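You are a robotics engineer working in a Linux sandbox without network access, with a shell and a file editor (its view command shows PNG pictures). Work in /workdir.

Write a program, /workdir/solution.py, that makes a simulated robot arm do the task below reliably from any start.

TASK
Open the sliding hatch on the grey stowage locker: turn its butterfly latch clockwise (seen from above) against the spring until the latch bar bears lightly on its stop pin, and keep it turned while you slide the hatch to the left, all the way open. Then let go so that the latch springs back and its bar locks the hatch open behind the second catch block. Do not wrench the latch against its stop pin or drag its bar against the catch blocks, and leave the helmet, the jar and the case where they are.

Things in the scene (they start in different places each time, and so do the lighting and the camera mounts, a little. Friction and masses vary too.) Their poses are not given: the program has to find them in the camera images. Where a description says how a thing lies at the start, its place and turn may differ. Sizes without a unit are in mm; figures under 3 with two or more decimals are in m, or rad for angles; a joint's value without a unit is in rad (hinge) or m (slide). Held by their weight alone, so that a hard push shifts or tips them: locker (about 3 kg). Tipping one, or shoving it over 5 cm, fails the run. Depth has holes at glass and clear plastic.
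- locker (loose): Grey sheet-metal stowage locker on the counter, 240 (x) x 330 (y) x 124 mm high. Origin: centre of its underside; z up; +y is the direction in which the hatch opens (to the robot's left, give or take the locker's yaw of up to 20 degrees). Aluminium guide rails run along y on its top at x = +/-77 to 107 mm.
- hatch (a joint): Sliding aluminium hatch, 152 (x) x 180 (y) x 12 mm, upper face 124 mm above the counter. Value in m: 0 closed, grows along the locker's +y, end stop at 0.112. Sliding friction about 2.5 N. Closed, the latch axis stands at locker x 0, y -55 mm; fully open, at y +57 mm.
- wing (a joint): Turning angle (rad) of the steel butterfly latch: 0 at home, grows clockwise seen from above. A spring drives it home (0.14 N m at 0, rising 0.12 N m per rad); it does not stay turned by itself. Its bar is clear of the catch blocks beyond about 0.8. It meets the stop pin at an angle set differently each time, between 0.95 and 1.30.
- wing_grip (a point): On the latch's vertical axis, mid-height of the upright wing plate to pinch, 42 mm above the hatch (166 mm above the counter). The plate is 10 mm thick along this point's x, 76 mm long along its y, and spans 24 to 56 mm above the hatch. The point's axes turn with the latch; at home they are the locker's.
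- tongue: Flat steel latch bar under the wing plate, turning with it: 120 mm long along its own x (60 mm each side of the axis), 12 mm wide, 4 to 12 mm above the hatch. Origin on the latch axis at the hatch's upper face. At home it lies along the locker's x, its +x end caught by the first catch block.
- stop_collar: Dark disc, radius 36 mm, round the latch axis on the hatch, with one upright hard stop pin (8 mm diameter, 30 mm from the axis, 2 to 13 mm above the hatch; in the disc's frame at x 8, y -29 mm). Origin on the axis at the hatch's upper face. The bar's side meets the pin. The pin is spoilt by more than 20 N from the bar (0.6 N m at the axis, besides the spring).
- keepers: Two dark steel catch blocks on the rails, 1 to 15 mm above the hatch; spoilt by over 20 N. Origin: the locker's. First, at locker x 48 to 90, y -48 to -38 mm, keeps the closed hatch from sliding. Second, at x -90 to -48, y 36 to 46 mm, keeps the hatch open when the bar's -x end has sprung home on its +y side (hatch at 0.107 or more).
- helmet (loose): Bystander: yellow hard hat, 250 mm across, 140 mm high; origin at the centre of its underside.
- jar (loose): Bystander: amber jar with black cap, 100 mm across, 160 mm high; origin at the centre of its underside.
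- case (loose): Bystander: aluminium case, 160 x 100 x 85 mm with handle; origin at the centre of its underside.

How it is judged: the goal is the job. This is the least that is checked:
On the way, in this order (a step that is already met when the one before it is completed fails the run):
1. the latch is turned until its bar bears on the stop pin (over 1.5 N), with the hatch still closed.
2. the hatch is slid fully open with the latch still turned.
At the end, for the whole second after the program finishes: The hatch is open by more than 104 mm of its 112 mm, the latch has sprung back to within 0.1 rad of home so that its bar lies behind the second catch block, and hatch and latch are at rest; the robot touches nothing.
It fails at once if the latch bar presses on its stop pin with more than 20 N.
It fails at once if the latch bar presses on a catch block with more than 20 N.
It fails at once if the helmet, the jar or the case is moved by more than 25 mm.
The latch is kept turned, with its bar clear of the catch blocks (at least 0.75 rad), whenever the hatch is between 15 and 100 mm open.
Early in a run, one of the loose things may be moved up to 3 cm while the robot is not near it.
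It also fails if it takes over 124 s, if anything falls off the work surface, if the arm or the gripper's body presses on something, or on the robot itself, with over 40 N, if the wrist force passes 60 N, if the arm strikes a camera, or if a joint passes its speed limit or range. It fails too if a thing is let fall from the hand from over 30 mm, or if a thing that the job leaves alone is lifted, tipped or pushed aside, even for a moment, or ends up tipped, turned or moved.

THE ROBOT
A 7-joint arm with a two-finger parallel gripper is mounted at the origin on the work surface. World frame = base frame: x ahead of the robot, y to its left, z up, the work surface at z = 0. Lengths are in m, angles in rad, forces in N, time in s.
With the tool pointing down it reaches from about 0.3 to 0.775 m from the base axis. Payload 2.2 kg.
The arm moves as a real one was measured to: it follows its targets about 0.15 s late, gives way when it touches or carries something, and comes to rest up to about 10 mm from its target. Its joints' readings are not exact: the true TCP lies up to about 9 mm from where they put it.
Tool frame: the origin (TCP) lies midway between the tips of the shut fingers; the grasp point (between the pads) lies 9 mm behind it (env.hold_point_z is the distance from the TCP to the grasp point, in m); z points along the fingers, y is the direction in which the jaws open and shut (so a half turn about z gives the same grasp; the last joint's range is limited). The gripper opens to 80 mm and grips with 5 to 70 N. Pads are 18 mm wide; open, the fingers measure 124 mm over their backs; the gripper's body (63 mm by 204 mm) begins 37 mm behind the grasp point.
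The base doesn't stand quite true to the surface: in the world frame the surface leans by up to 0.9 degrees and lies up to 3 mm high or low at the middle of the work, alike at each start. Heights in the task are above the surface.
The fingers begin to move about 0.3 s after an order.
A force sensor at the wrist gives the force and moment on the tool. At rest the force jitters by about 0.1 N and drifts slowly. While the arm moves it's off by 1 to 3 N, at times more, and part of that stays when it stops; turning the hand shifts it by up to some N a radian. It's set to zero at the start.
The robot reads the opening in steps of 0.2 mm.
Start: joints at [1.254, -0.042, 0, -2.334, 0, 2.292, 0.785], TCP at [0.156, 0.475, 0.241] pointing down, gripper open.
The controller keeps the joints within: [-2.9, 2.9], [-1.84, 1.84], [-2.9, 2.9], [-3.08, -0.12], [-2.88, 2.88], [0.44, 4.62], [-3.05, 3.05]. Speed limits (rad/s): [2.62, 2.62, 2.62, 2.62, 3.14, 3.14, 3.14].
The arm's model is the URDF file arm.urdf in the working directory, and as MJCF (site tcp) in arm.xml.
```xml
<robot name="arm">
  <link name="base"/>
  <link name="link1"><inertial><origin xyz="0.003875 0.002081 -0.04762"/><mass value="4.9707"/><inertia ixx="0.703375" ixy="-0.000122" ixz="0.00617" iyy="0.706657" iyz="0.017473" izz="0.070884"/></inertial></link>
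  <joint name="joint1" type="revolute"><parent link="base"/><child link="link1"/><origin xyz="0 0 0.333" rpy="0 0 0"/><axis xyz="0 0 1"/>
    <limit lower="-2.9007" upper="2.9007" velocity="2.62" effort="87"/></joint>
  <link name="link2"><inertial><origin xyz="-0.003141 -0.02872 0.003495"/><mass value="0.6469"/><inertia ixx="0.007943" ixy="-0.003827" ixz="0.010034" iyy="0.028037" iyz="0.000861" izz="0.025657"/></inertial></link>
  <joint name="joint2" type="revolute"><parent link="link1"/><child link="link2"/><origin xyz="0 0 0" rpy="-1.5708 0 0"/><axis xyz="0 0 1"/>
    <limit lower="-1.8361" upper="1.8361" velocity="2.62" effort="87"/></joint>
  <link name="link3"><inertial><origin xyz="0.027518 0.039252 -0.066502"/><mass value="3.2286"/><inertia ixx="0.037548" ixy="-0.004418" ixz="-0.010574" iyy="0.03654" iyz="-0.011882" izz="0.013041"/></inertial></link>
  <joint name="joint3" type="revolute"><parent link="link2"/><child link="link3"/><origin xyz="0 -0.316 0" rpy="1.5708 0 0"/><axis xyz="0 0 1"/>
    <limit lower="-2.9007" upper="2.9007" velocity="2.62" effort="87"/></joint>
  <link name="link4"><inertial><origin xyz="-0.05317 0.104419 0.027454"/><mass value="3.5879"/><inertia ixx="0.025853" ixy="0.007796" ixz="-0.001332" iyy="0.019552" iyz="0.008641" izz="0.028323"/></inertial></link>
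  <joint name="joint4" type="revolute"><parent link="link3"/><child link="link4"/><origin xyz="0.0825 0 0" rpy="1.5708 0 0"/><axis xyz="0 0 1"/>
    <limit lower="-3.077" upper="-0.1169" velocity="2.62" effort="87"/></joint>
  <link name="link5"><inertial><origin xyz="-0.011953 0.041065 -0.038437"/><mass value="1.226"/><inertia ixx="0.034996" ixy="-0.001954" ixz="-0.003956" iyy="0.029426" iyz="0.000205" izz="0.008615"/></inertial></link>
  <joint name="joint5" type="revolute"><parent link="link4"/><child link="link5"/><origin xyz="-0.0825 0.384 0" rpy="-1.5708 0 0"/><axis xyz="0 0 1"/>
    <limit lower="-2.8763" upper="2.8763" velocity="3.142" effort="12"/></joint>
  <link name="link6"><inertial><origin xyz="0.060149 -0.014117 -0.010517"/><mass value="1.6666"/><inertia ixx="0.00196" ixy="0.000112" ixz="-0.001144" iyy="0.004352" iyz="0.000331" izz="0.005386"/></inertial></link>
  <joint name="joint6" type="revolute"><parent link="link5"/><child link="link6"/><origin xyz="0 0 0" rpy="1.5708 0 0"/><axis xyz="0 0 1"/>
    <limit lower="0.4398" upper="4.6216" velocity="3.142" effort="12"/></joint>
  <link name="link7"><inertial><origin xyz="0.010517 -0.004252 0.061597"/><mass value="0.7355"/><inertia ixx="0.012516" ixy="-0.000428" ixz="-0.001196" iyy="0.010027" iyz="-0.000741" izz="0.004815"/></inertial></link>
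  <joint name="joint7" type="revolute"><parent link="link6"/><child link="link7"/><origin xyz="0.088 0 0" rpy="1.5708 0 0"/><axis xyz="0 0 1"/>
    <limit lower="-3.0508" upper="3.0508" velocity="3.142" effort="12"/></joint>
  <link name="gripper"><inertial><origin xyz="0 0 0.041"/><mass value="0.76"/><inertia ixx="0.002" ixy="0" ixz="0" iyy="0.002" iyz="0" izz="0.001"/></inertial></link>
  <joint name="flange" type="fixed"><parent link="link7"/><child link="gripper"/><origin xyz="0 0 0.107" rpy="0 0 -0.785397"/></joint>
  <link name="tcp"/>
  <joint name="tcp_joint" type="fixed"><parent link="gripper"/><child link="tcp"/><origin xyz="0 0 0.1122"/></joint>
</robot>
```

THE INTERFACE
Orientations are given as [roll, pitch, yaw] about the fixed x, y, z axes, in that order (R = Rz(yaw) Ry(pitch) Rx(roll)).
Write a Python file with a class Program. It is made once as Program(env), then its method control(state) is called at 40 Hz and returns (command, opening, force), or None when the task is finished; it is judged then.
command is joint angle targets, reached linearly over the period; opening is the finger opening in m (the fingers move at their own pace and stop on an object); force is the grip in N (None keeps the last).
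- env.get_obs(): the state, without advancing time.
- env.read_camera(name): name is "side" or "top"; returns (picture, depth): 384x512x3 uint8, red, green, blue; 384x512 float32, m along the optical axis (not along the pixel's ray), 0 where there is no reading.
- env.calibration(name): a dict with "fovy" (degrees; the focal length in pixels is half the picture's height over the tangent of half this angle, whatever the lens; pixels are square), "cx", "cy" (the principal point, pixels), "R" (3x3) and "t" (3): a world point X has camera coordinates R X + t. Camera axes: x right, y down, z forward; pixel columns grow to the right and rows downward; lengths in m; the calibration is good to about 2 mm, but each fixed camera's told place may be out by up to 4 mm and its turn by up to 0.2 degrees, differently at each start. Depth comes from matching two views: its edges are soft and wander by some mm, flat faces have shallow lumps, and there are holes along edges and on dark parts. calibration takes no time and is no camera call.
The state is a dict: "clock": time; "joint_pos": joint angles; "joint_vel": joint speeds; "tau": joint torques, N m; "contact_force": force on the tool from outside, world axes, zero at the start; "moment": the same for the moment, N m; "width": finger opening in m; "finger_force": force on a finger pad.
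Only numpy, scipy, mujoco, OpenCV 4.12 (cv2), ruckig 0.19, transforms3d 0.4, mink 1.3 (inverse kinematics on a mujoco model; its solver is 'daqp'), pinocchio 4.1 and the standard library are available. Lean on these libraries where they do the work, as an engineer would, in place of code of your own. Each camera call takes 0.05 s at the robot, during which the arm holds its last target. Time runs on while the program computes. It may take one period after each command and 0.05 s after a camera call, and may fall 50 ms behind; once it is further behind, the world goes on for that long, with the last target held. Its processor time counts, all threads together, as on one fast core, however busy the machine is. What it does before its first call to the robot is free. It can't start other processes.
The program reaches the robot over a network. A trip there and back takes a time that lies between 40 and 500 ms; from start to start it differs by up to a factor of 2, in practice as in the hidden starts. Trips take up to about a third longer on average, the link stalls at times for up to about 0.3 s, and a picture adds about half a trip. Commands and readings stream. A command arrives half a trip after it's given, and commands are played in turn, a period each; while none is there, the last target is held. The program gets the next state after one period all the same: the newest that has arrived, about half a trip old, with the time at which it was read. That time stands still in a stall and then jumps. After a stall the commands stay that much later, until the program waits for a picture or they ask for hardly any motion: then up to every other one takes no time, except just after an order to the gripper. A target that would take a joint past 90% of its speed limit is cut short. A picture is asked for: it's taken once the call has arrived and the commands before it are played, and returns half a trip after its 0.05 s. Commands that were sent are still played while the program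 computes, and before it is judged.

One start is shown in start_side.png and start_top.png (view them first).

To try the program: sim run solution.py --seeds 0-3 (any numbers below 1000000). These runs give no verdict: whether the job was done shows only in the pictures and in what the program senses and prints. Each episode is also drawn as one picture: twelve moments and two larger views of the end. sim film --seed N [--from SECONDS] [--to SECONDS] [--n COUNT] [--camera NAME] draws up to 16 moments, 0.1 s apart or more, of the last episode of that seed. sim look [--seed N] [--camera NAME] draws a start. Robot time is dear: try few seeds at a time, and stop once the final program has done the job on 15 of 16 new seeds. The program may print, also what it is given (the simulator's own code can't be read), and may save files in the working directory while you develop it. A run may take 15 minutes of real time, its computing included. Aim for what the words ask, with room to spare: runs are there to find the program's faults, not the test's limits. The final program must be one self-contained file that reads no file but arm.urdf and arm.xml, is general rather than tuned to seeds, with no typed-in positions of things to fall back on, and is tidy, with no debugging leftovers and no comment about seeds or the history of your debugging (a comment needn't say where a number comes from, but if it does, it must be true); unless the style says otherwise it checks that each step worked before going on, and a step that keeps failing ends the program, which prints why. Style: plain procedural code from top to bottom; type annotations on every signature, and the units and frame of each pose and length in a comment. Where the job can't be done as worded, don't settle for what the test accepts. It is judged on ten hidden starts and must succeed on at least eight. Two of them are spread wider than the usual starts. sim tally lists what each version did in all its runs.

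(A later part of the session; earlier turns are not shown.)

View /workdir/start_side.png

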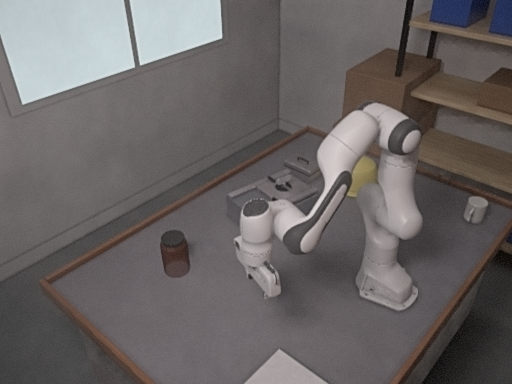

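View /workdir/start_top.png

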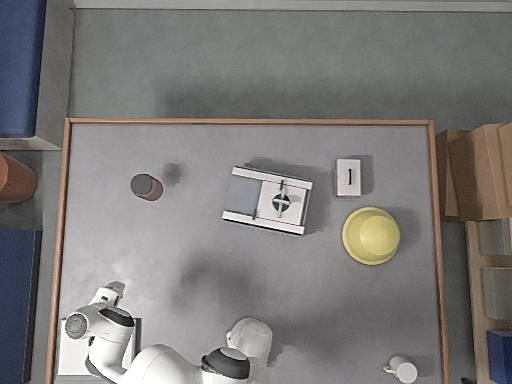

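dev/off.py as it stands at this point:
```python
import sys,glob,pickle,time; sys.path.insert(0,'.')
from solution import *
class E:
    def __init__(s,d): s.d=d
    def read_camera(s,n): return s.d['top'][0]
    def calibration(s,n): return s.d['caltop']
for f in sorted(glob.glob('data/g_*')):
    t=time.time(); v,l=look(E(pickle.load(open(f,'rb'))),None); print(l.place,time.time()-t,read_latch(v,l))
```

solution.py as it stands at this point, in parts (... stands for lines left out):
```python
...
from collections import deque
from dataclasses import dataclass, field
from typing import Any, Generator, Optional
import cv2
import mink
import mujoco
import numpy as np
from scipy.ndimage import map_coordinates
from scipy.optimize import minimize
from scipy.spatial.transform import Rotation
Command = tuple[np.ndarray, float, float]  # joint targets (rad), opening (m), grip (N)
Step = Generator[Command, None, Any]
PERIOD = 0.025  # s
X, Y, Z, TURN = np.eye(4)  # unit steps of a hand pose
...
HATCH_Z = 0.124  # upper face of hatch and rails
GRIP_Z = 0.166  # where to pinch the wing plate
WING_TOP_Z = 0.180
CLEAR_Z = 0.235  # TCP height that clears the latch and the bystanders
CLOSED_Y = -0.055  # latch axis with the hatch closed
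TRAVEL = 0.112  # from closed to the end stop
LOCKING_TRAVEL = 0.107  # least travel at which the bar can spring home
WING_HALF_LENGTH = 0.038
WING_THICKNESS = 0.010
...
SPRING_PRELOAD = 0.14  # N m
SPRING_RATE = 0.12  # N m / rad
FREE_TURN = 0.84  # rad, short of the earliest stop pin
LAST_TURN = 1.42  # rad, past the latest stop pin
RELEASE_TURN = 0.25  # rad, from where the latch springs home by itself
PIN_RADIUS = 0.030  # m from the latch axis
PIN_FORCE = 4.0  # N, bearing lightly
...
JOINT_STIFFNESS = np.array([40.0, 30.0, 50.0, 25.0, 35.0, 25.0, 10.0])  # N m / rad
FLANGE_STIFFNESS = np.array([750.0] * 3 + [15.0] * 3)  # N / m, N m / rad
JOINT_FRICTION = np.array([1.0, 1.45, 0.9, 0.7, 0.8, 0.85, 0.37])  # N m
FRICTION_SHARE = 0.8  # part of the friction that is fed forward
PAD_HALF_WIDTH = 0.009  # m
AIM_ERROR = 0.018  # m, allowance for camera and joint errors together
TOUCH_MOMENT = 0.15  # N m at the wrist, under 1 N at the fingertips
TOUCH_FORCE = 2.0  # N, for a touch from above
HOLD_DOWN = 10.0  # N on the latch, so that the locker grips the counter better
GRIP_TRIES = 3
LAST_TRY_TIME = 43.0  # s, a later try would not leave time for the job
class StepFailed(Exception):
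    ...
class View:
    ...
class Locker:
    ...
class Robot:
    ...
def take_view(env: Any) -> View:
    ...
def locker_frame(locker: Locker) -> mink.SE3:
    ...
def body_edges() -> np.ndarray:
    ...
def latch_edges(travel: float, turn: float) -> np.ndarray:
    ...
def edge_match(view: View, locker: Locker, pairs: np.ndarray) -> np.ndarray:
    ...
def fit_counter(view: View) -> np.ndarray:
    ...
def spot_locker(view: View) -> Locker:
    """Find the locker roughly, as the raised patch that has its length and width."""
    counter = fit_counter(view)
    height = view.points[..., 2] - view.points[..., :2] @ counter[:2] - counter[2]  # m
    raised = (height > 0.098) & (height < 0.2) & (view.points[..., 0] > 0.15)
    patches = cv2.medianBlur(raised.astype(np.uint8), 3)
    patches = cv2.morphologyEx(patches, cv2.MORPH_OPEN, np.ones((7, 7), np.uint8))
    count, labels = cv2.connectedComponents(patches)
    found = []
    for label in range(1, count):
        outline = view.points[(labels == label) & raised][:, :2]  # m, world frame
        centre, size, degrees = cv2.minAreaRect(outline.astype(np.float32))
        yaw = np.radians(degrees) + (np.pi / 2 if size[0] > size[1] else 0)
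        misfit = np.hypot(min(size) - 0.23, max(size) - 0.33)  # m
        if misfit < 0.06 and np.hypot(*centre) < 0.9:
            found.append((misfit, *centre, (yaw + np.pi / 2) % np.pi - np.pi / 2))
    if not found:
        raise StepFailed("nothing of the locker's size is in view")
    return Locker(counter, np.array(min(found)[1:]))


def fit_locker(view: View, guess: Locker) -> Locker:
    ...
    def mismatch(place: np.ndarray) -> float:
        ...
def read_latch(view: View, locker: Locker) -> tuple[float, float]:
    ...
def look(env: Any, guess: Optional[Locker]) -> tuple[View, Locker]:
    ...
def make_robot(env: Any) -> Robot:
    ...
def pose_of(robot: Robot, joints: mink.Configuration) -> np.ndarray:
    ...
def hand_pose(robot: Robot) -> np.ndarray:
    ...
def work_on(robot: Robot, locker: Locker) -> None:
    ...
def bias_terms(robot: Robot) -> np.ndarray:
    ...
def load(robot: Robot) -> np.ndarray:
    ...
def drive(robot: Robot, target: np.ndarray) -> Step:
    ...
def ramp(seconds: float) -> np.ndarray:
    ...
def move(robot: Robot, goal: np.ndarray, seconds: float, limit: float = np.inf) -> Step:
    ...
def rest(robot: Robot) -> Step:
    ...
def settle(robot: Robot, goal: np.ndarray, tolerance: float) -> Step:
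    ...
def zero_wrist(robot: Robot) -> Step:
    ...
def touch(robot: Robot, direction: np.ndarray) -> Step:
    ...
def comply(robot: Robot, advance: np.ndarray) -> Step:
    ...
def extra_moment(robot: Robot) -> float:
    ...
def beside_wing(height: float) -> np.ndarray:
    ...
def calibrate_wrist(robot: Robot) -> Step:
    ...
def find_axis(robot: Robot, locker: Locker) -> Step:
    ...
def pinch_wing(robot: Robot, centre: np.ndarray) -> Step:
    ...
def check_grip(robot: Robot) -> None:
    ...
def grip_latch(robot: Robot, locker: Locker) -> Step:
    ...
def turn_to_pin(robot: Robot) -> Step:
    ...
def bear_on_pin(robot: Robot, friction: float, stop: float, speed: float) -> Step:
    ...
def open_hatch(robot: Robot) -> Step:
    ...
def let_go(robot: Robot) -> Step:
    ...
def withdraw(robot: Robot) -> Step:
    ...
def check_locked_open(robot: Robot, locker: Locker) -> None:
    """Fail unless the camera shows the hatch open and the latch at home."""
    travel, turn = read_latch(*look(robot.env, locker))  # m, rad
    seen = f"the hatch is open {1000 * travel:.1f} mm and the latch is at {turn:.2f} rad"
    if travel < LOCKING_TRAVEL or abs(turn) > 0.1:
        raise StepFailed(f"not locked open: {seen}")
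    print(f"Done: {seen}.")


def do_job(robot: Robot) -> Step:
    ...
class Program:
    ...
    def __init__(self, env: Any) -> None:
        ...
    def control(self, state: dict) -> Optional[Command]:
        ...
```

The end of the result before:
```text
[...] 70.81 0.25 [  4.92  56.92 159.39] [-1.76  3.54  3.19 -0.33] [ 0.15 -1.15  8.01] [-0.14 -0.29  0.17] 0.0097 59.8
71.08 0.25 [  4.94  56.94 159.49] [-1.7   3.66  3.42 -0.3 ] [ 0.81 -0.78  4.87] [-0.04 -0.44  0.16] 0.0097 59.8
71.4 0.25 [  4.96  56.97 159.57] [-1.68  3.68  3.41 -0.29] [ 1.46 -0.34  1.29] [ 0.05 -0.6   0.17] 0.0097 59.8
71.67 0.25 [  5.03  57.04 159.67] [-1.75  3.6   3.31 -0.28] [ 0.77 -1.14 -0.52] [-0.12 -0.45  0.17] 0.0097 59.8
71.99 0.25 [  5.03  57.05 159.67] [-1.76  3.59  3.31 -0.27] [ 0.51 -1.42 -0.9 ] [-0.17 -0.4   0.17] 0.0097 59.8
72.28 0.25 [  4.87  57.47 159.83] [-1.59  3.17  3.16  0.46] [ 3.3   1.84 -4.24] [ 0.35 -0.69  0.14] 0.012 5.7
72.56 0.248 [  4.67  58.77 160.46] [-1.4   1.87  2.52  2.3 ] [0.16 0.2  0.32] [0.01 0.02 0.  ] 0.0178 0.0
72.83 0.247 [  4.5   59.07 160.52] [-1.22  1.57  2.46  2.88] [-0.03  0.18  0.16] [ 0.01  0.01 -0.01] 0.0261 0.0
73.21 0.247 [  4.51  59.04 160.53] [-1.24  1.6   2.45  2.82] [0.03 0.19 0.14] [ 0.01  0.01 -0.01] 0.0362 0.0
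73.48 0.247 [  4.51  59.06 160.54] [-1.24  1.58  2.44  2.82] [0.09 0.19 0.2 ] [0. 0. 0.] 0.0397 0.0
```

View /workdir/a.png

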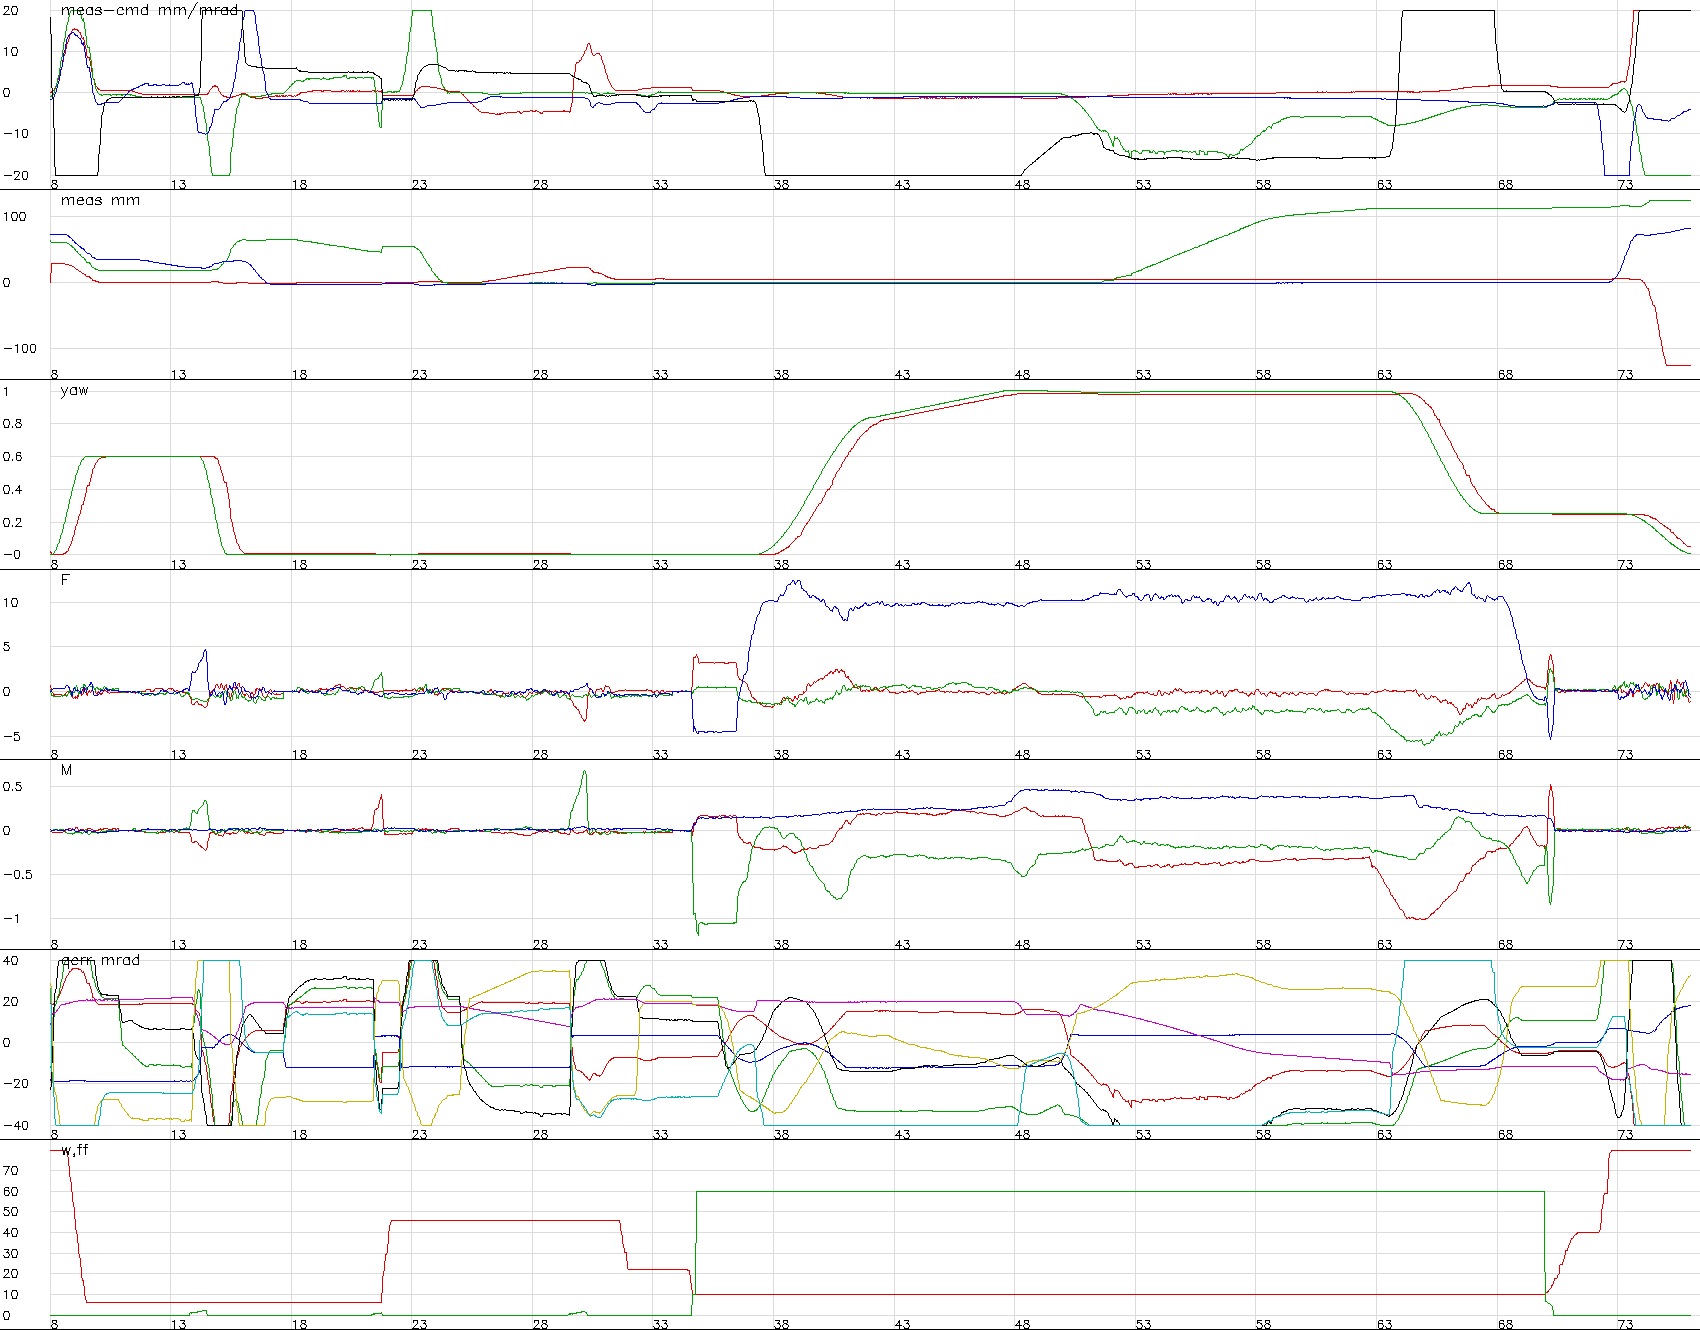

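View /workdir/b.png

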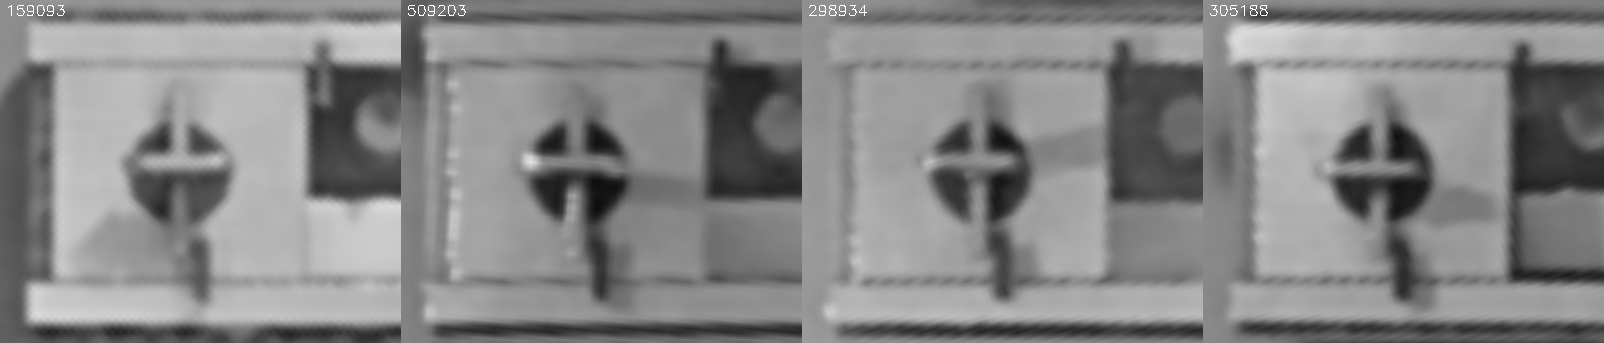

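```bash
cd /workdir; python - <<'E'
s=open('solution.py').read()
def rep(a,b):
    global s
    assert s.count(a)==1,a
    s=s.replace(a,b)
rep("    raised = (height > 0.098) & (height < 0.2)","    # Higher than the case and lower than the jar.\n    raised = (height > 0.098) & (height < 0.148)")
rep('''    travel, turn = read_latch(*look(robot.env, locker))  # m, rad
''','''    view, now = look(robot.env, locker)
    travel, turn = read_latch(view, now)  # m, rad
    shift = np.linalg.norm(now.place[:2] - locker.place[:2])  # m, world frame
''')
rep('print(f"Done: {seen}.")','print(f"Done: {seen}; the locker shifted {1000 * shift:.0f} mm.")')
open('solution.py','w').write(s)
E
python dev/off.py; sim run solution.py --seeds 100-105
```

```text
[0.49999702 0.094937   0.71025132] 0.3429422378540039 (np.float64(0.0005000000000000004), np.float64(-0.01999999999999999))
[ 0.63132807 -0.10433186 -0.1487356 ] 0.29770350456237793 (np.float64(0.001), np.float64(1.3877787807814457e-17))
[ 0.5897325  -0.00151527 -0.29788882] 0.17180085182189941 (np.float64(0.001), np.float64(0.04000000000000001))
[ 0.52664552  0.15202923 -0.32586642] 0.1539013385772705 (np.float64(0.0005000000000000004), np.float64(1.3877787807814457e-17))
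[ 0.47998968 -0.00343137 -0.15170192] 0.18834567070007324 (np.float64(0.0005000000000000004), np.float64(1.3877787807814457e-17))
[0.54178472 0.05403594 0.10670411] 0.23024678230285645 (np.float64(0.0005000000000000004), np.float64(1.3877787807814457e-17))
seed 100: ran (92.77 s, 0.63 s of it while the program computed)
  peaks (forces smoothed over 0.04 s; joint_speed as a share of its limit): {'wrist_N': 12.84, 'joint_speed': 0.26}
  printed:
    Latch turned 1.32 rad, about 8.0 N on the pin.
    Hatch at its end stop after 113 mm.
    Done: the hatch is open 111.5 mm and the latch is at -0.02 rad; the locker shifted 0 mm.
seed 101: ran (85.59 s, 0.7 s of it while the program computed)
  peaks (forces smoothed over 0.04 s; joint_speed as a share of its limit): {'wrist_N': 11.93, 'joint_speed': 0.33}
  printed:
    Latch turned 1.08 rad, about 6.9 N on the pin.
    Hatch at its end stop after 113 mm.
    Done: the hatch is open 111.5 mm and the latch is at 0.00 rad; the locker shifted 0 mm.
seed 102: ran (89.72 s, 0.68 s of it while the program computed)
  peaks (forces smoothed over 0.04 s; joint_speed as a share of its limit): {'wrist_N': 15.92, 'joint_speed': 0.28}
  printed:
    Latch turned 1.22 rad, about 8.1 N on the pin.
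    Hatch at its end stop after 113 mm.
    Done: the hatch is open 111.5 mm and the latch is at 0.02 rad; the locker shifted 1 mm.
seed 103: ran (90.59 s, 0.62 s of it while the program computed)
  peaks (forces smoothed over 0.04 s; joint_speed as a share of its limit): {'wrist_N': 12.45, 'joint_speed': 0.24}
  printed:
    Latch turned 1.27 rad, about 7.7 N on the pin.
    Hatch at its end stop after 113 mm.
    Done: the hatch is open 110.5 mm and the latch is at 0.00 rad; the locker shifted 0 mm.
seed 104: ran (85.73 s, 0.54 s of it while the program computed)
  peaks (forces smoothed over 0.04 s; joint_speed as a share of its limit): {'wrist_N': 12.84, 'joint_speed': 0.23}
  printed:
    Latch turned 1.11 rad, about 8.3 N on the pin.
    Hatch at its end stop after 112 mm.
    Done: the hatch is open 111.5 mm and the latch is at 0.00 rad; the locker shifted 2 mm.
seed 105: ran (86.13 s, 0.7 s of it while the program computed)
  peaks (forces smoothed over 0.04 s; joint_speed as a share of its limit): {'wrist_N': 13.06, 'joint_speed': 0.23}
  printed:
    Latch turned 1.11 rad, about 7.7 N on the pin.
    Hatch at its end stop after 113 mm.
    Done: the hatch is open 113.0 mm and the latch is at 0.00 rad; the locker shifted 1 mm.
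seed 100 drawn, picture: /workdir/pics/film_22_100.png
seed 101 drawn, picture: /workdir/pics/film_22_101.png
seed 102 drawn, picture: /workdir/pics/film_22_102.png
seed 103 drawn, picture: /workdir/pics/film_22_103.png
seed 104 drawn, picture: /workdir/pics/film_22_104.png
seed 105 drawn, picture: /workdir/pics/film_22_105.png
6 run
```

```bash
cd /workdir; sim tally solution.py; sim run solution.py --seeds 106-110
```

View /workdir/pics/film_22_102.png

```text
version 1, dev/grab.py: 6 runs, on seeds 0-5; peak wrist force 0 N, highest fall 0 mm, largest shift of a thing to be left alone 0 mm
version 2, dev/exp.py: 1 runs, on seeds 0; peak wrist force 9 N, highest fall 0 mm, largest shift of a thing to be left alone 0 mm
version 3, dev/logged.py: 1 runs, on seeds 0; peak wrist force 14 N, highest fall 0 mm, largest shift of a thing to be left alone 0 mm
version 4, dev/logged.py: 4 runs, on seeds 1-4; peak wrist force 17 N, highest fall 0 mm, largest shift of a thing to be left alone 0 mm
version 5, dev/logged.py: 4 runs, on seeds 1-2,4-5; peak wrist force 13 N, highest fall 0 mm, largest shift of a thing to be left alone 0 mm
version 6, solution.py as it stands: 6 runs, on seeds 100-105; peak wrist force 16 N, highest fall 0 mm, largest shift of a thing to be left alone 0 mm
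seed 106: ran (92.44 s, 0.7 s of it while the program computed)
  peaks (forces smoothed over 0.04 s; joint_speed as a share of its limit): {'wrist_N': 12.04, 'joint_speed': 0.32}
  printed:
    Latch turned 1.31 rad, about 7.8 N on the pin.
    Hatch at its end stop after 113 mm.
    Done: the hatch is open 111.0 mm and the latch is at 0.04 rad; the locker shifted 1 mm.
seed 107: ran (82.83 s, 0.73 s of it while the program computed)
  peaks (forces smoothed over 0.04 s; joint_speed as a share of its limit): {'wrist_N': 11.73, 'joint_speed': 0.27}
  printed:
    Latch turned 1.15 rad, about 7.0 N on the pin.
    Hatch at its end stop after 113 mm.
    Done: the hatch is open 111.5 mm and the latch is at 0.00 rad; the locker shifted 2 mm.
seed 108: ran (83.77 s, 0.67 s of it while the program computed)
  peaks (forces smoothed over 0.04 s; joint_speed as a share of its limit): {'wrist_N': 11.29, 'joint_speed': 0.3}
  printed:
    Latch turned 1.06 rad, about 6.4 N on the pin.
    Hatch at its end stop after 113 mm.
    Done: the hatch is open 112.0 mm and the latch is at 0.02 rad; the locker shifted 0 mm.
seed 109: ran (88.13 s, 0.66 s of it while the program computed)
  peaks (forces smoothed over 0.04 s; joint_speed as a share of its limit): {'wrist_N': 15.55, 'joint_speed': 0.23}
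  printed:
    Latch turned 1.18 rad, about 7.7 N on the pin.
    Hatch at its end stop after 113 mm.
    Done: the hatch is open 111.5 mm and the latch is at 0.02 rad; the locker shifted 0 mm.
seed 110: ran (85.5 s, 0.74 s of it while the program computed)
  peaks (forces smoothed over 0.04 s; joint_speed as a share of its limit): {'wrist_N': 11.55, 'joint_speed': 0.28}
  printed:
    Latch turned 1.06 rad, about 6.3 N on the pin.
    Hatch at its end stop after 113 mm.
    Done: the hatch is open 112.0 mm and the latch is at 0.04 rad; the locker shifted 1 mm.
seed 106 drawn, picture: /workdir/pics/film_27_106.png
seed 107 drawn, picture: /workdir/pics/film_27_107.png
seed 108 drawn, picture: /workdir/pics/film_27_108.png
seed 109 drawn, picture: /workdir/pics/film_27_109.png
seed 110 drawn, picture: /workdir/pics/film_27_110.png
5 run
```

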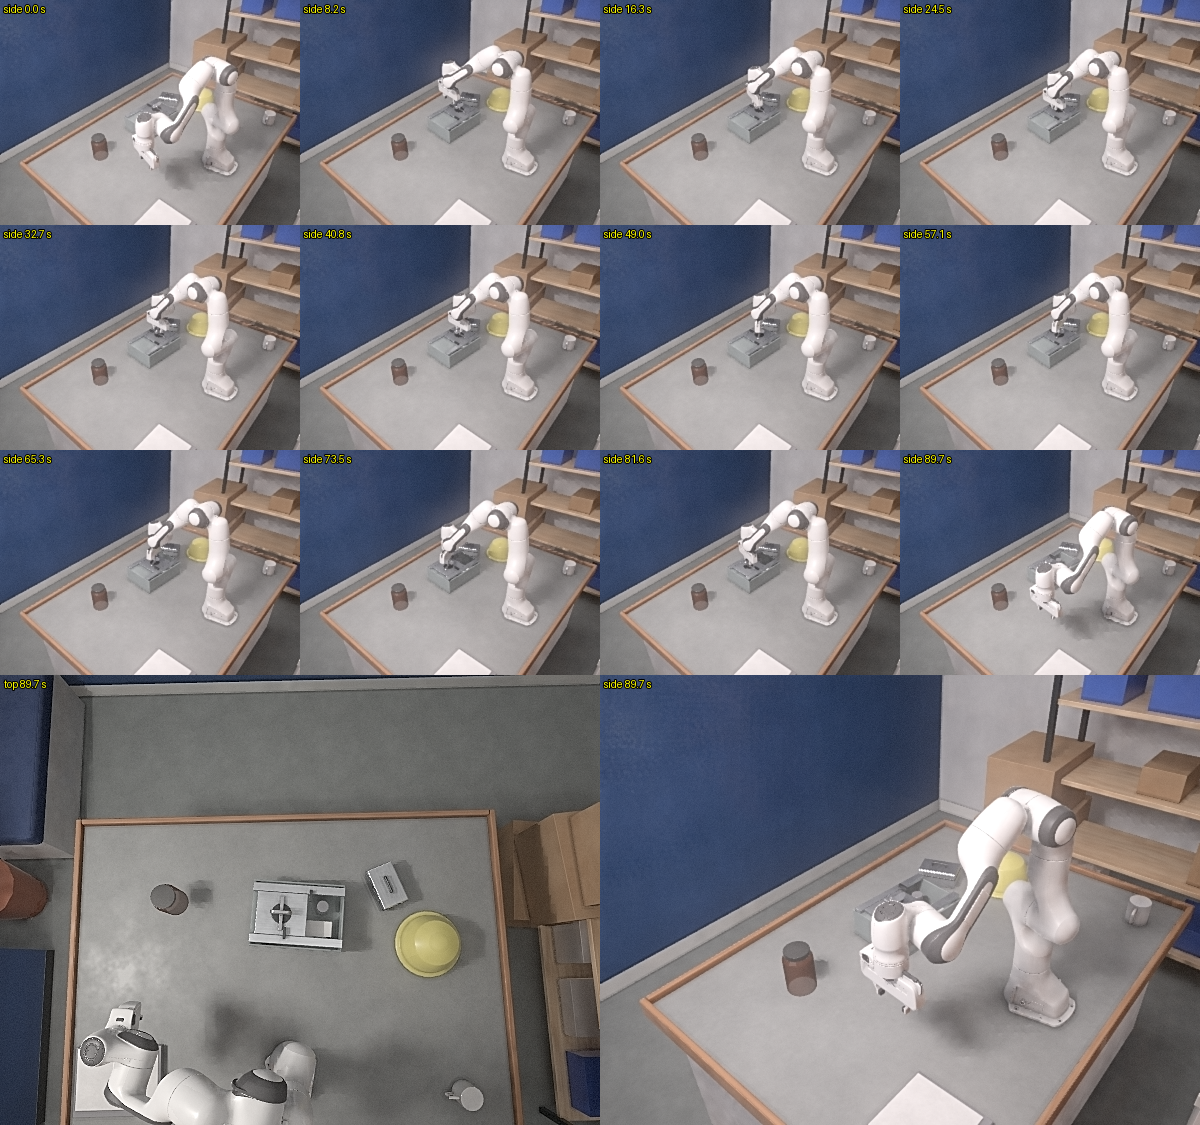

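```bash
cd /workdir; sim run solution.py --seeds 111-115; sim tally solution.py | tail -1; python - <<'E'
import glob,cv2,numpy as np
T=[]
for s in range(100,116):
    t=cv2.imread(glob.glob(f'pics/film_*_{s}.png')[0])[805:1035,110:510].copy(); cv2.putText(t,str(s),(5,222),0,.6,(0,0,255),2); T.append(t)
cv2.imwrite('a.png',np.vstack([np.hstack(T[k:k+4]) for k in range(0,16,4)]))
E
grep -n -i 'seed\|debug\|pickle\|open(' solution.py; sed -n '/^def beside_wing/,$p' solution.py
```

View /workdir/a.png

```text
seed 111: ran (88.95 s, 0.74 s of it while the program computed)
  peaks (forces smoothed over 0.04 s; joint_speed as a share of its limit): {'wrist_N': 11.64, 'joint_speed': 0.23}
  printed:
    Latch turned 1.24 rad, about 8.0 N on the pin.
    Hatch at its end stop after 113 mm.
    Done: the hatch is open 111.0 mm and the latch is at 0.02 rad; the locker shifted 1 mm.
seed 112: ran (83.16 s, 0.77 s of it while the program computed)
  peaks (forces smoothed over 0.04 s; joint_speed as a share of its limit): {'wrist_N': 12.37, 'joint_speed': 0.24}
  printed:
    Latch turned 1.00 rad, about 7.5 N on the pin.
    Hatch at its end stop after 113 mm.
    Done: the hatch is open 111.0 mm and the latch is at 0.00 rad; the locker shifted 1 mm.
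seed 113: ran (88.44 s, 0.83 s of it while the program computed)
  peaks (forces smoothed over 0.04 s; joint_speed as a share of its limit): {'wrist_N': 11.45, 'joint_speed': 0.23}
  printed:
    Latch turned 1.14 rad, about 8.6 N on the pin.
    Hatch at its end stop after 113 mm.
    Done: the hatch is open 110.5 mm and the latch is at 0.04 rad; the locker shifted 1 mm.
seed 114: ran (87.18 s, 0.77 s of it while the program computed)
  peaks (forces smoothed over 0.04 s; joint_speed as a share of its limit): {'wrist_N': 11.51, 'joint_speed': 0.32}
  printed:
    Latch turned 1.19 rad, about 7.1 N on the pin.
    Hatch at its end stop after 113 mm.
    Done: the hatch is open 111.5 mm and the latch is at 0.04 rad; the locker shifted 1 mm.
seed 115: ran (83.25 s, 0.89 s of it while the program computed)
  peaks (forces smoothed over 0.04 s; joint_speed as a share of its limit): {'wrist_N': 11.81, 'joint_speed': 0.23}
  printed:
    Latch turned 0.97 rad, about 7.6 N on the pin.
    Hatch at its end stop after 113 mm.
    Done: the hatch is open 112.0 mm and the latch is at 0.02 rad; the locker shifted 0 mm.
seed 111 drawn, picture: /workdir/pics/film_32_111.png
seed 112 drawn, picture: /workdir/pics/film_32_112.png
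seed 113 drawn, picture: /workdir/pics/film_32_113.png
seed 114 drawn, picture: /workdir/pics/film_32_114.png
seed 115 drawn, picture: /workdir/pics/film_32_115.png
5 run
version 6, solution.py as it stands: 16 runs, on seeds 100-115; peak wrist force 16 N, highest fall 0 mm, largest shift of a thing to be left alone 0 mm
591:def check_locked_open(robot: Robot, locker: Locker) -> None:
616:        check_locked_open(robot, locker)
def beside_wing(height: float) -> np.ndarray:
    """The hand pose (m, rad, locker frame) off the wing plate's +y end, at a TCP height (m)."""
    return (CLOSED_Y + WING_HALF_LENGTH + PAD_HALF_WIDTH + AIM_ERROR) * Y + height * Z


def calibrate_wrist(robot: Robot) -> Step:
    """Turn the empty hand above the locker to learn how turning shifts the wrist's reading."""
    hover = beside_wing(CLEAR_Z)
    yield from move(robot, hover + LAST_TURN * TURN, 3.5)
    yield from rest(robot)
    terms, readings = [], []
    for share in np.append(ramp(3.0), np.ones(20)):
        yield from drive(robot, hover + (1 - share) * LAST_TURN * TURN)
        terms.append(bias_terms(robot))
        readings.append(robot.readings[-1])
    robot.bias = np.linalg.lstsq(terms, readings, rcond=None)[0]


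def find_axis(robot: Robot, locker: Locker) -> Step:
    """Touch the plate's top, end and side; return the pose (m, rad, locker frame) to pinch at."""
    # Nearly shut and set aslant, the fingertips span the plate despite the aim's error.
    robot.opening = 0.6 * WING_THICKNESS
    above = (CLOSED_Y + WING_HALF_LENGTH / 2) * Y + (WING_TOP_Z + AIM_ERROR) * Z + 0.6 * TURN
    yield from move(robot, above, 1.5, limit=10.0)
    yield from rest(robot)
    top = yield from touch(robot, -Z)
    height = top[2] - WING_TOP_Z + GRIP_Z - robot.env.hold_point_z  # m, TCP, locker frame

    yield from move(robot, beside_wing(top[2] + 0.012), 1.2, limit=10.0)
    yield from move(robot, beside_wing(height), 1.2, limit=10.0)
    yield from rest(robot)
    end = yield from touch(robot, -Y)
    centre = (end[1] - PAD_HALF_WIDTH - WING_HALF_LENGTH) * Y + height * Z

    robot.opening = WING_THICKNESS + 2 * AIM_ERROR
    yield from drive(robot, robot.target)
    _, seen = look(robot.env, locker)
    if np.any(abs(seen.place - locker.place) > [0.005, 0.005, 0.03]):  # m, m, rad
        raise StepFailed("the locker has moved")
    yield from rest(robot)
    yield from move(robot, centre, 1.5, limit=6.0)
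    yield from rest(robot)
    side = yield from touch(robot, X)
    return centre + (side[0] - (robot.state["width"] - WING_THICKNESS) / 2) * X


def pinch_wing(robot: Robot, centre: np.ndarray) -> Step:
    """Centre the jaws at a hand pose (m, rad, locker frame) and shut them on the wing plate."""
    yield from move(robot, centre, 1.0)
    robot.opening = 2.2 * WING_THICKNESS
    yield from settle(robot, centre, 0.0007)
    yield from zero_wrist(robot)
    robot.opening = 0.0
    yield from move(robot, robot.target, 0.6)
    robot.grip = 60.0
    yield from move(robot, robot.target, 0.6)
    yield from rest(robot)
    check_grip(robot)


def check_grip(robot: Robot) -> None:
    """Fail unless the wing plate lies flat between the pads."""
    width = robot.state["width"]  # m
    if abs(width - WING_THICKNESS) > 0.002:
        raise StepFailed(f"the wing plate is not in the jaws (opening {1000 * width:.1f} mm)")


def grip_latch(robot: Robot, locker: Locker) -> Step:
    """Get hold of the wing plate on its axis, in a few tries; return where the locker stands."""
    for _ in range(GRIP_TRIES):
        _, locker = look(robot.env, locker)
        work_on(robot, locker)
        try:
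            centre = yield from find_axis(robot, locker)
            yield from pinch_wing(robot, centre)
            return locker
        except StepFailed as failure:
            print(f"No grip: {failure}.")
        if robot.state["clock"] > LAST_TRY_TIME:
            break
        yield from withdraw(robot)
    raise StepFailed("the wing plate could not be gripped")


def turn_to_pin(robot: Robot) -> Step:
    """Turn the latch until its bar meets the pin; return the latch's own friction (N m)."""
    creep = 0.03 * PERIOD * TURN  # slow enough to stop in time over a slow link
    for share in ramp(1.5):
        robot.press = share * HOLD_DOWN
        yield from comply(robot, np.zeros(4))
    for share in np.diff(ramp(5.0), prepend=0):
        yield from comply(robot, share * FREE_TURN * TURN)
    moments = []
    for _ in ramp(2.0):
        yield from comply(robot, creep)
        moments.append(extra_moment(robot))
    friction = float(np.median(moments[len(moments) // 2:]))
    while extra_moment(robot) - friction < 0.6 * PIN_FORCE * PIN_RADIUS:
        if robot.target[3] > LAST_TURN:
            raise StepFailed("the latch did not meet its stop pin")
        yield from comply(robot, creep)
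    check_grip(robot)
    return friction


def bear_on_pin(robot: Robot, friction: float, stop: float, speed: float) -> Step:
    """Keep the bar lightly on the pin for one period, while sliding at speed (m / s).

    friction is the latch's own (N m); the commanded turn stays near stop (rad).
    """
    shortfall = friction + PIN_FORCE * PIN_RADIUS - extra_moment(robot)  # N m
    turn = np.clip(robot.target[3] + 0.06 * shortfall * PERIOD, stop - 0.05, stop + 0.03)
    yield from comply(robot, speed * PERIOD * Y + (turn - robot.target[3]) * TURN)
    check_grip(robot)


def open_hatch(robot: Robot) -> Step:
    """Turn the gripped latch to its pin and slide the hatch to its end stop."""
    closed = hand_pose(robot)[1]  # m, locker y
    friction = yield from turn_to_pin(robot)
    stop = robot.target[3]  # rad
    for _ in ramp(2.0):
        yield from bear_on_pin(robot, friction, stop, 0.0)
    bearing = (extra_moment(robot) - friction) / PIN_RADIUS  # N
    if bearing < 1.5:
        raise StepFailed("the bar does not bear on the stop pin")
    print(f"Latch turned {hand_pose(robot)[3]:.2f} rad, about {bearing:.1f} N on the pin.")

    drags = []  # N against the slide
    for tick in range(round(25.0 / PERIOD)):
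        left = closed + TRAVEL - hand_pose(robot)[1]  # m to the end stop
        drags.append(-load(robot)[0, 1])
        if left < 0.004 and np.mean(drags[-6:]) > np.median(drags[-160:]) + 1.5:
            print(f"Hatch at its end stop after {1000 * (TRAVEL - left):.0f} mm.")
            return
        if left < -0.008:
            print("Hatch slid its full length, but its end stop was not felt.")
            return
        speed = min(0.006 * tick * PERIOD, np.clip(0.5 * (left - 0.006), 0.003, 0.015))  # m / s
        yield from bear_on_pin(robot, friction, stop, speed)
    raise StepFailed("the hatch does not slide all the way")


def let_go(robot: Robot) -> Step:
    """Ease the latch back with the hatch held on its end stop, then let it spring home.

    Released at full turn, the plate would scrape along the opening pads and
    drag the hatch back until the bar rubs on the catch block.
    """
    preload = 0.003  # m that the target stays beyond the end stop
    easing = (hand_pose(robot)[1] + preload - robot.target[1]) * Y
    easing += (RELEASE_TURN - robot.target[3]) * TURN
    for share in np.diff(ramp(4.0), prepend=0):
        yield from comply(robot, share * easing)
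    for share in ramp(1.5):
        robot.press = (1 - share) * HOLD_DOWN
        yield from comply(robot, 0.0005 * PERIOD * Y)
    for share in ramp(1.5):
        robot.opening = WING_THICKNESS + share * 0.03
        yield from drive(robot, robot.target)
    yield from rest(robot)
    if robot.state["width"] < robot.opening - 0.005:
        raise StepFailed("the jaws did not open")


def withdraw(robot: Robot) -> Step:
    """Release whatever is held and rise clear of the locker."""
    robot.press, robot.opening, robot.grip = 0.0, 0.08, 10.0
    yield from move(robot, robot.target, 0.5)
    yield from move(robot, robot.target + (CLEAR_Z - robot.target[2]) * Z, 1.2)


def check_locked_open(robot: Robot, locker: Locker) -> None:
    """Fail unless the camera shows the hatch open and the latch at home."""
    view, now = look(robot.env, locker)
    travel, turn = read_latch(view, now)  # m, rad
    shift = np.linalg.norm(now.place[:2] - locker.place[:2])  # m, world frame
    seen = f"the hatch is open {1000 * travel:.1f} mm and the latch is at {turn:.2f} rad"
    if travel < LOCKING_TRAVEL or abs(turn) > 0.1:
        raise StepFailed(f"not locked open: {seen}")
    print(f"Done: {seen}; the locker shifted {1000 * shift:.0f} mm.")


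def do_job(robot: Robot) -> Step:
    """The whole job, from the first picture to the last."""
    # The start leaves the camera a free view: m, world frame.
    home = robot.planned.get_transform_frame_to_world("tcp", "site").translation()
    try:
        _, locker = look(robot.env, None)
        work_on(robot, locker)
        yield from calibrate_wrist(robot)
        locker = yield from grip_latch(robot, locker)
        yield from open_hatch(robot)
        yield from let_go(robot)
        yield from withdraw(robot)
        yield from move(robot, np.append(robot.frame.inverse().apply(home), 0.0), 3.0)
        yield from rest(robot)
        check_locked_open(robot, locker)
    except StepFailed as failure:
        print(f"Stopped: {failure}.")
        robot.target = pose_of(robot, robot.planned)
        yield from withdraw(robot)


class Program:
    """Runs the job one control period at a time."""

    def __init__(self, env: Any) -> None:
        self.robot = make_robot(env)
        self.job = do_job(self.robot)

    def control(self, state: dict) -> Optional[Command]:
        self.robot.state = state
        self.robot.readings.append(np.append(state["contact_force"], state["moment"]))
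        return next(self.job, None)
```

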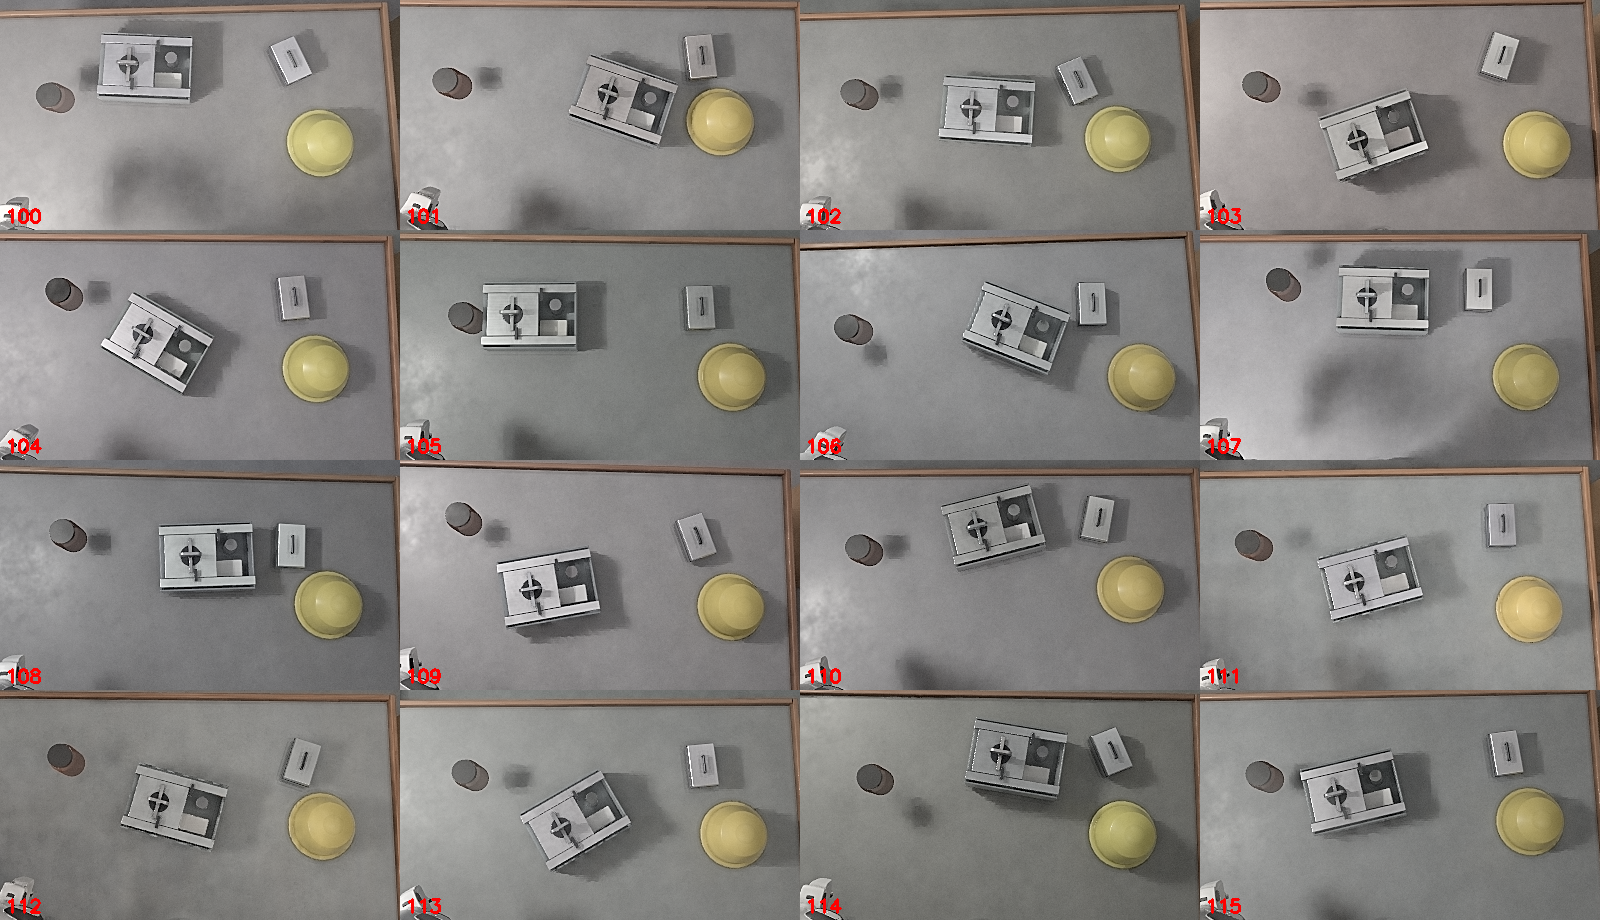

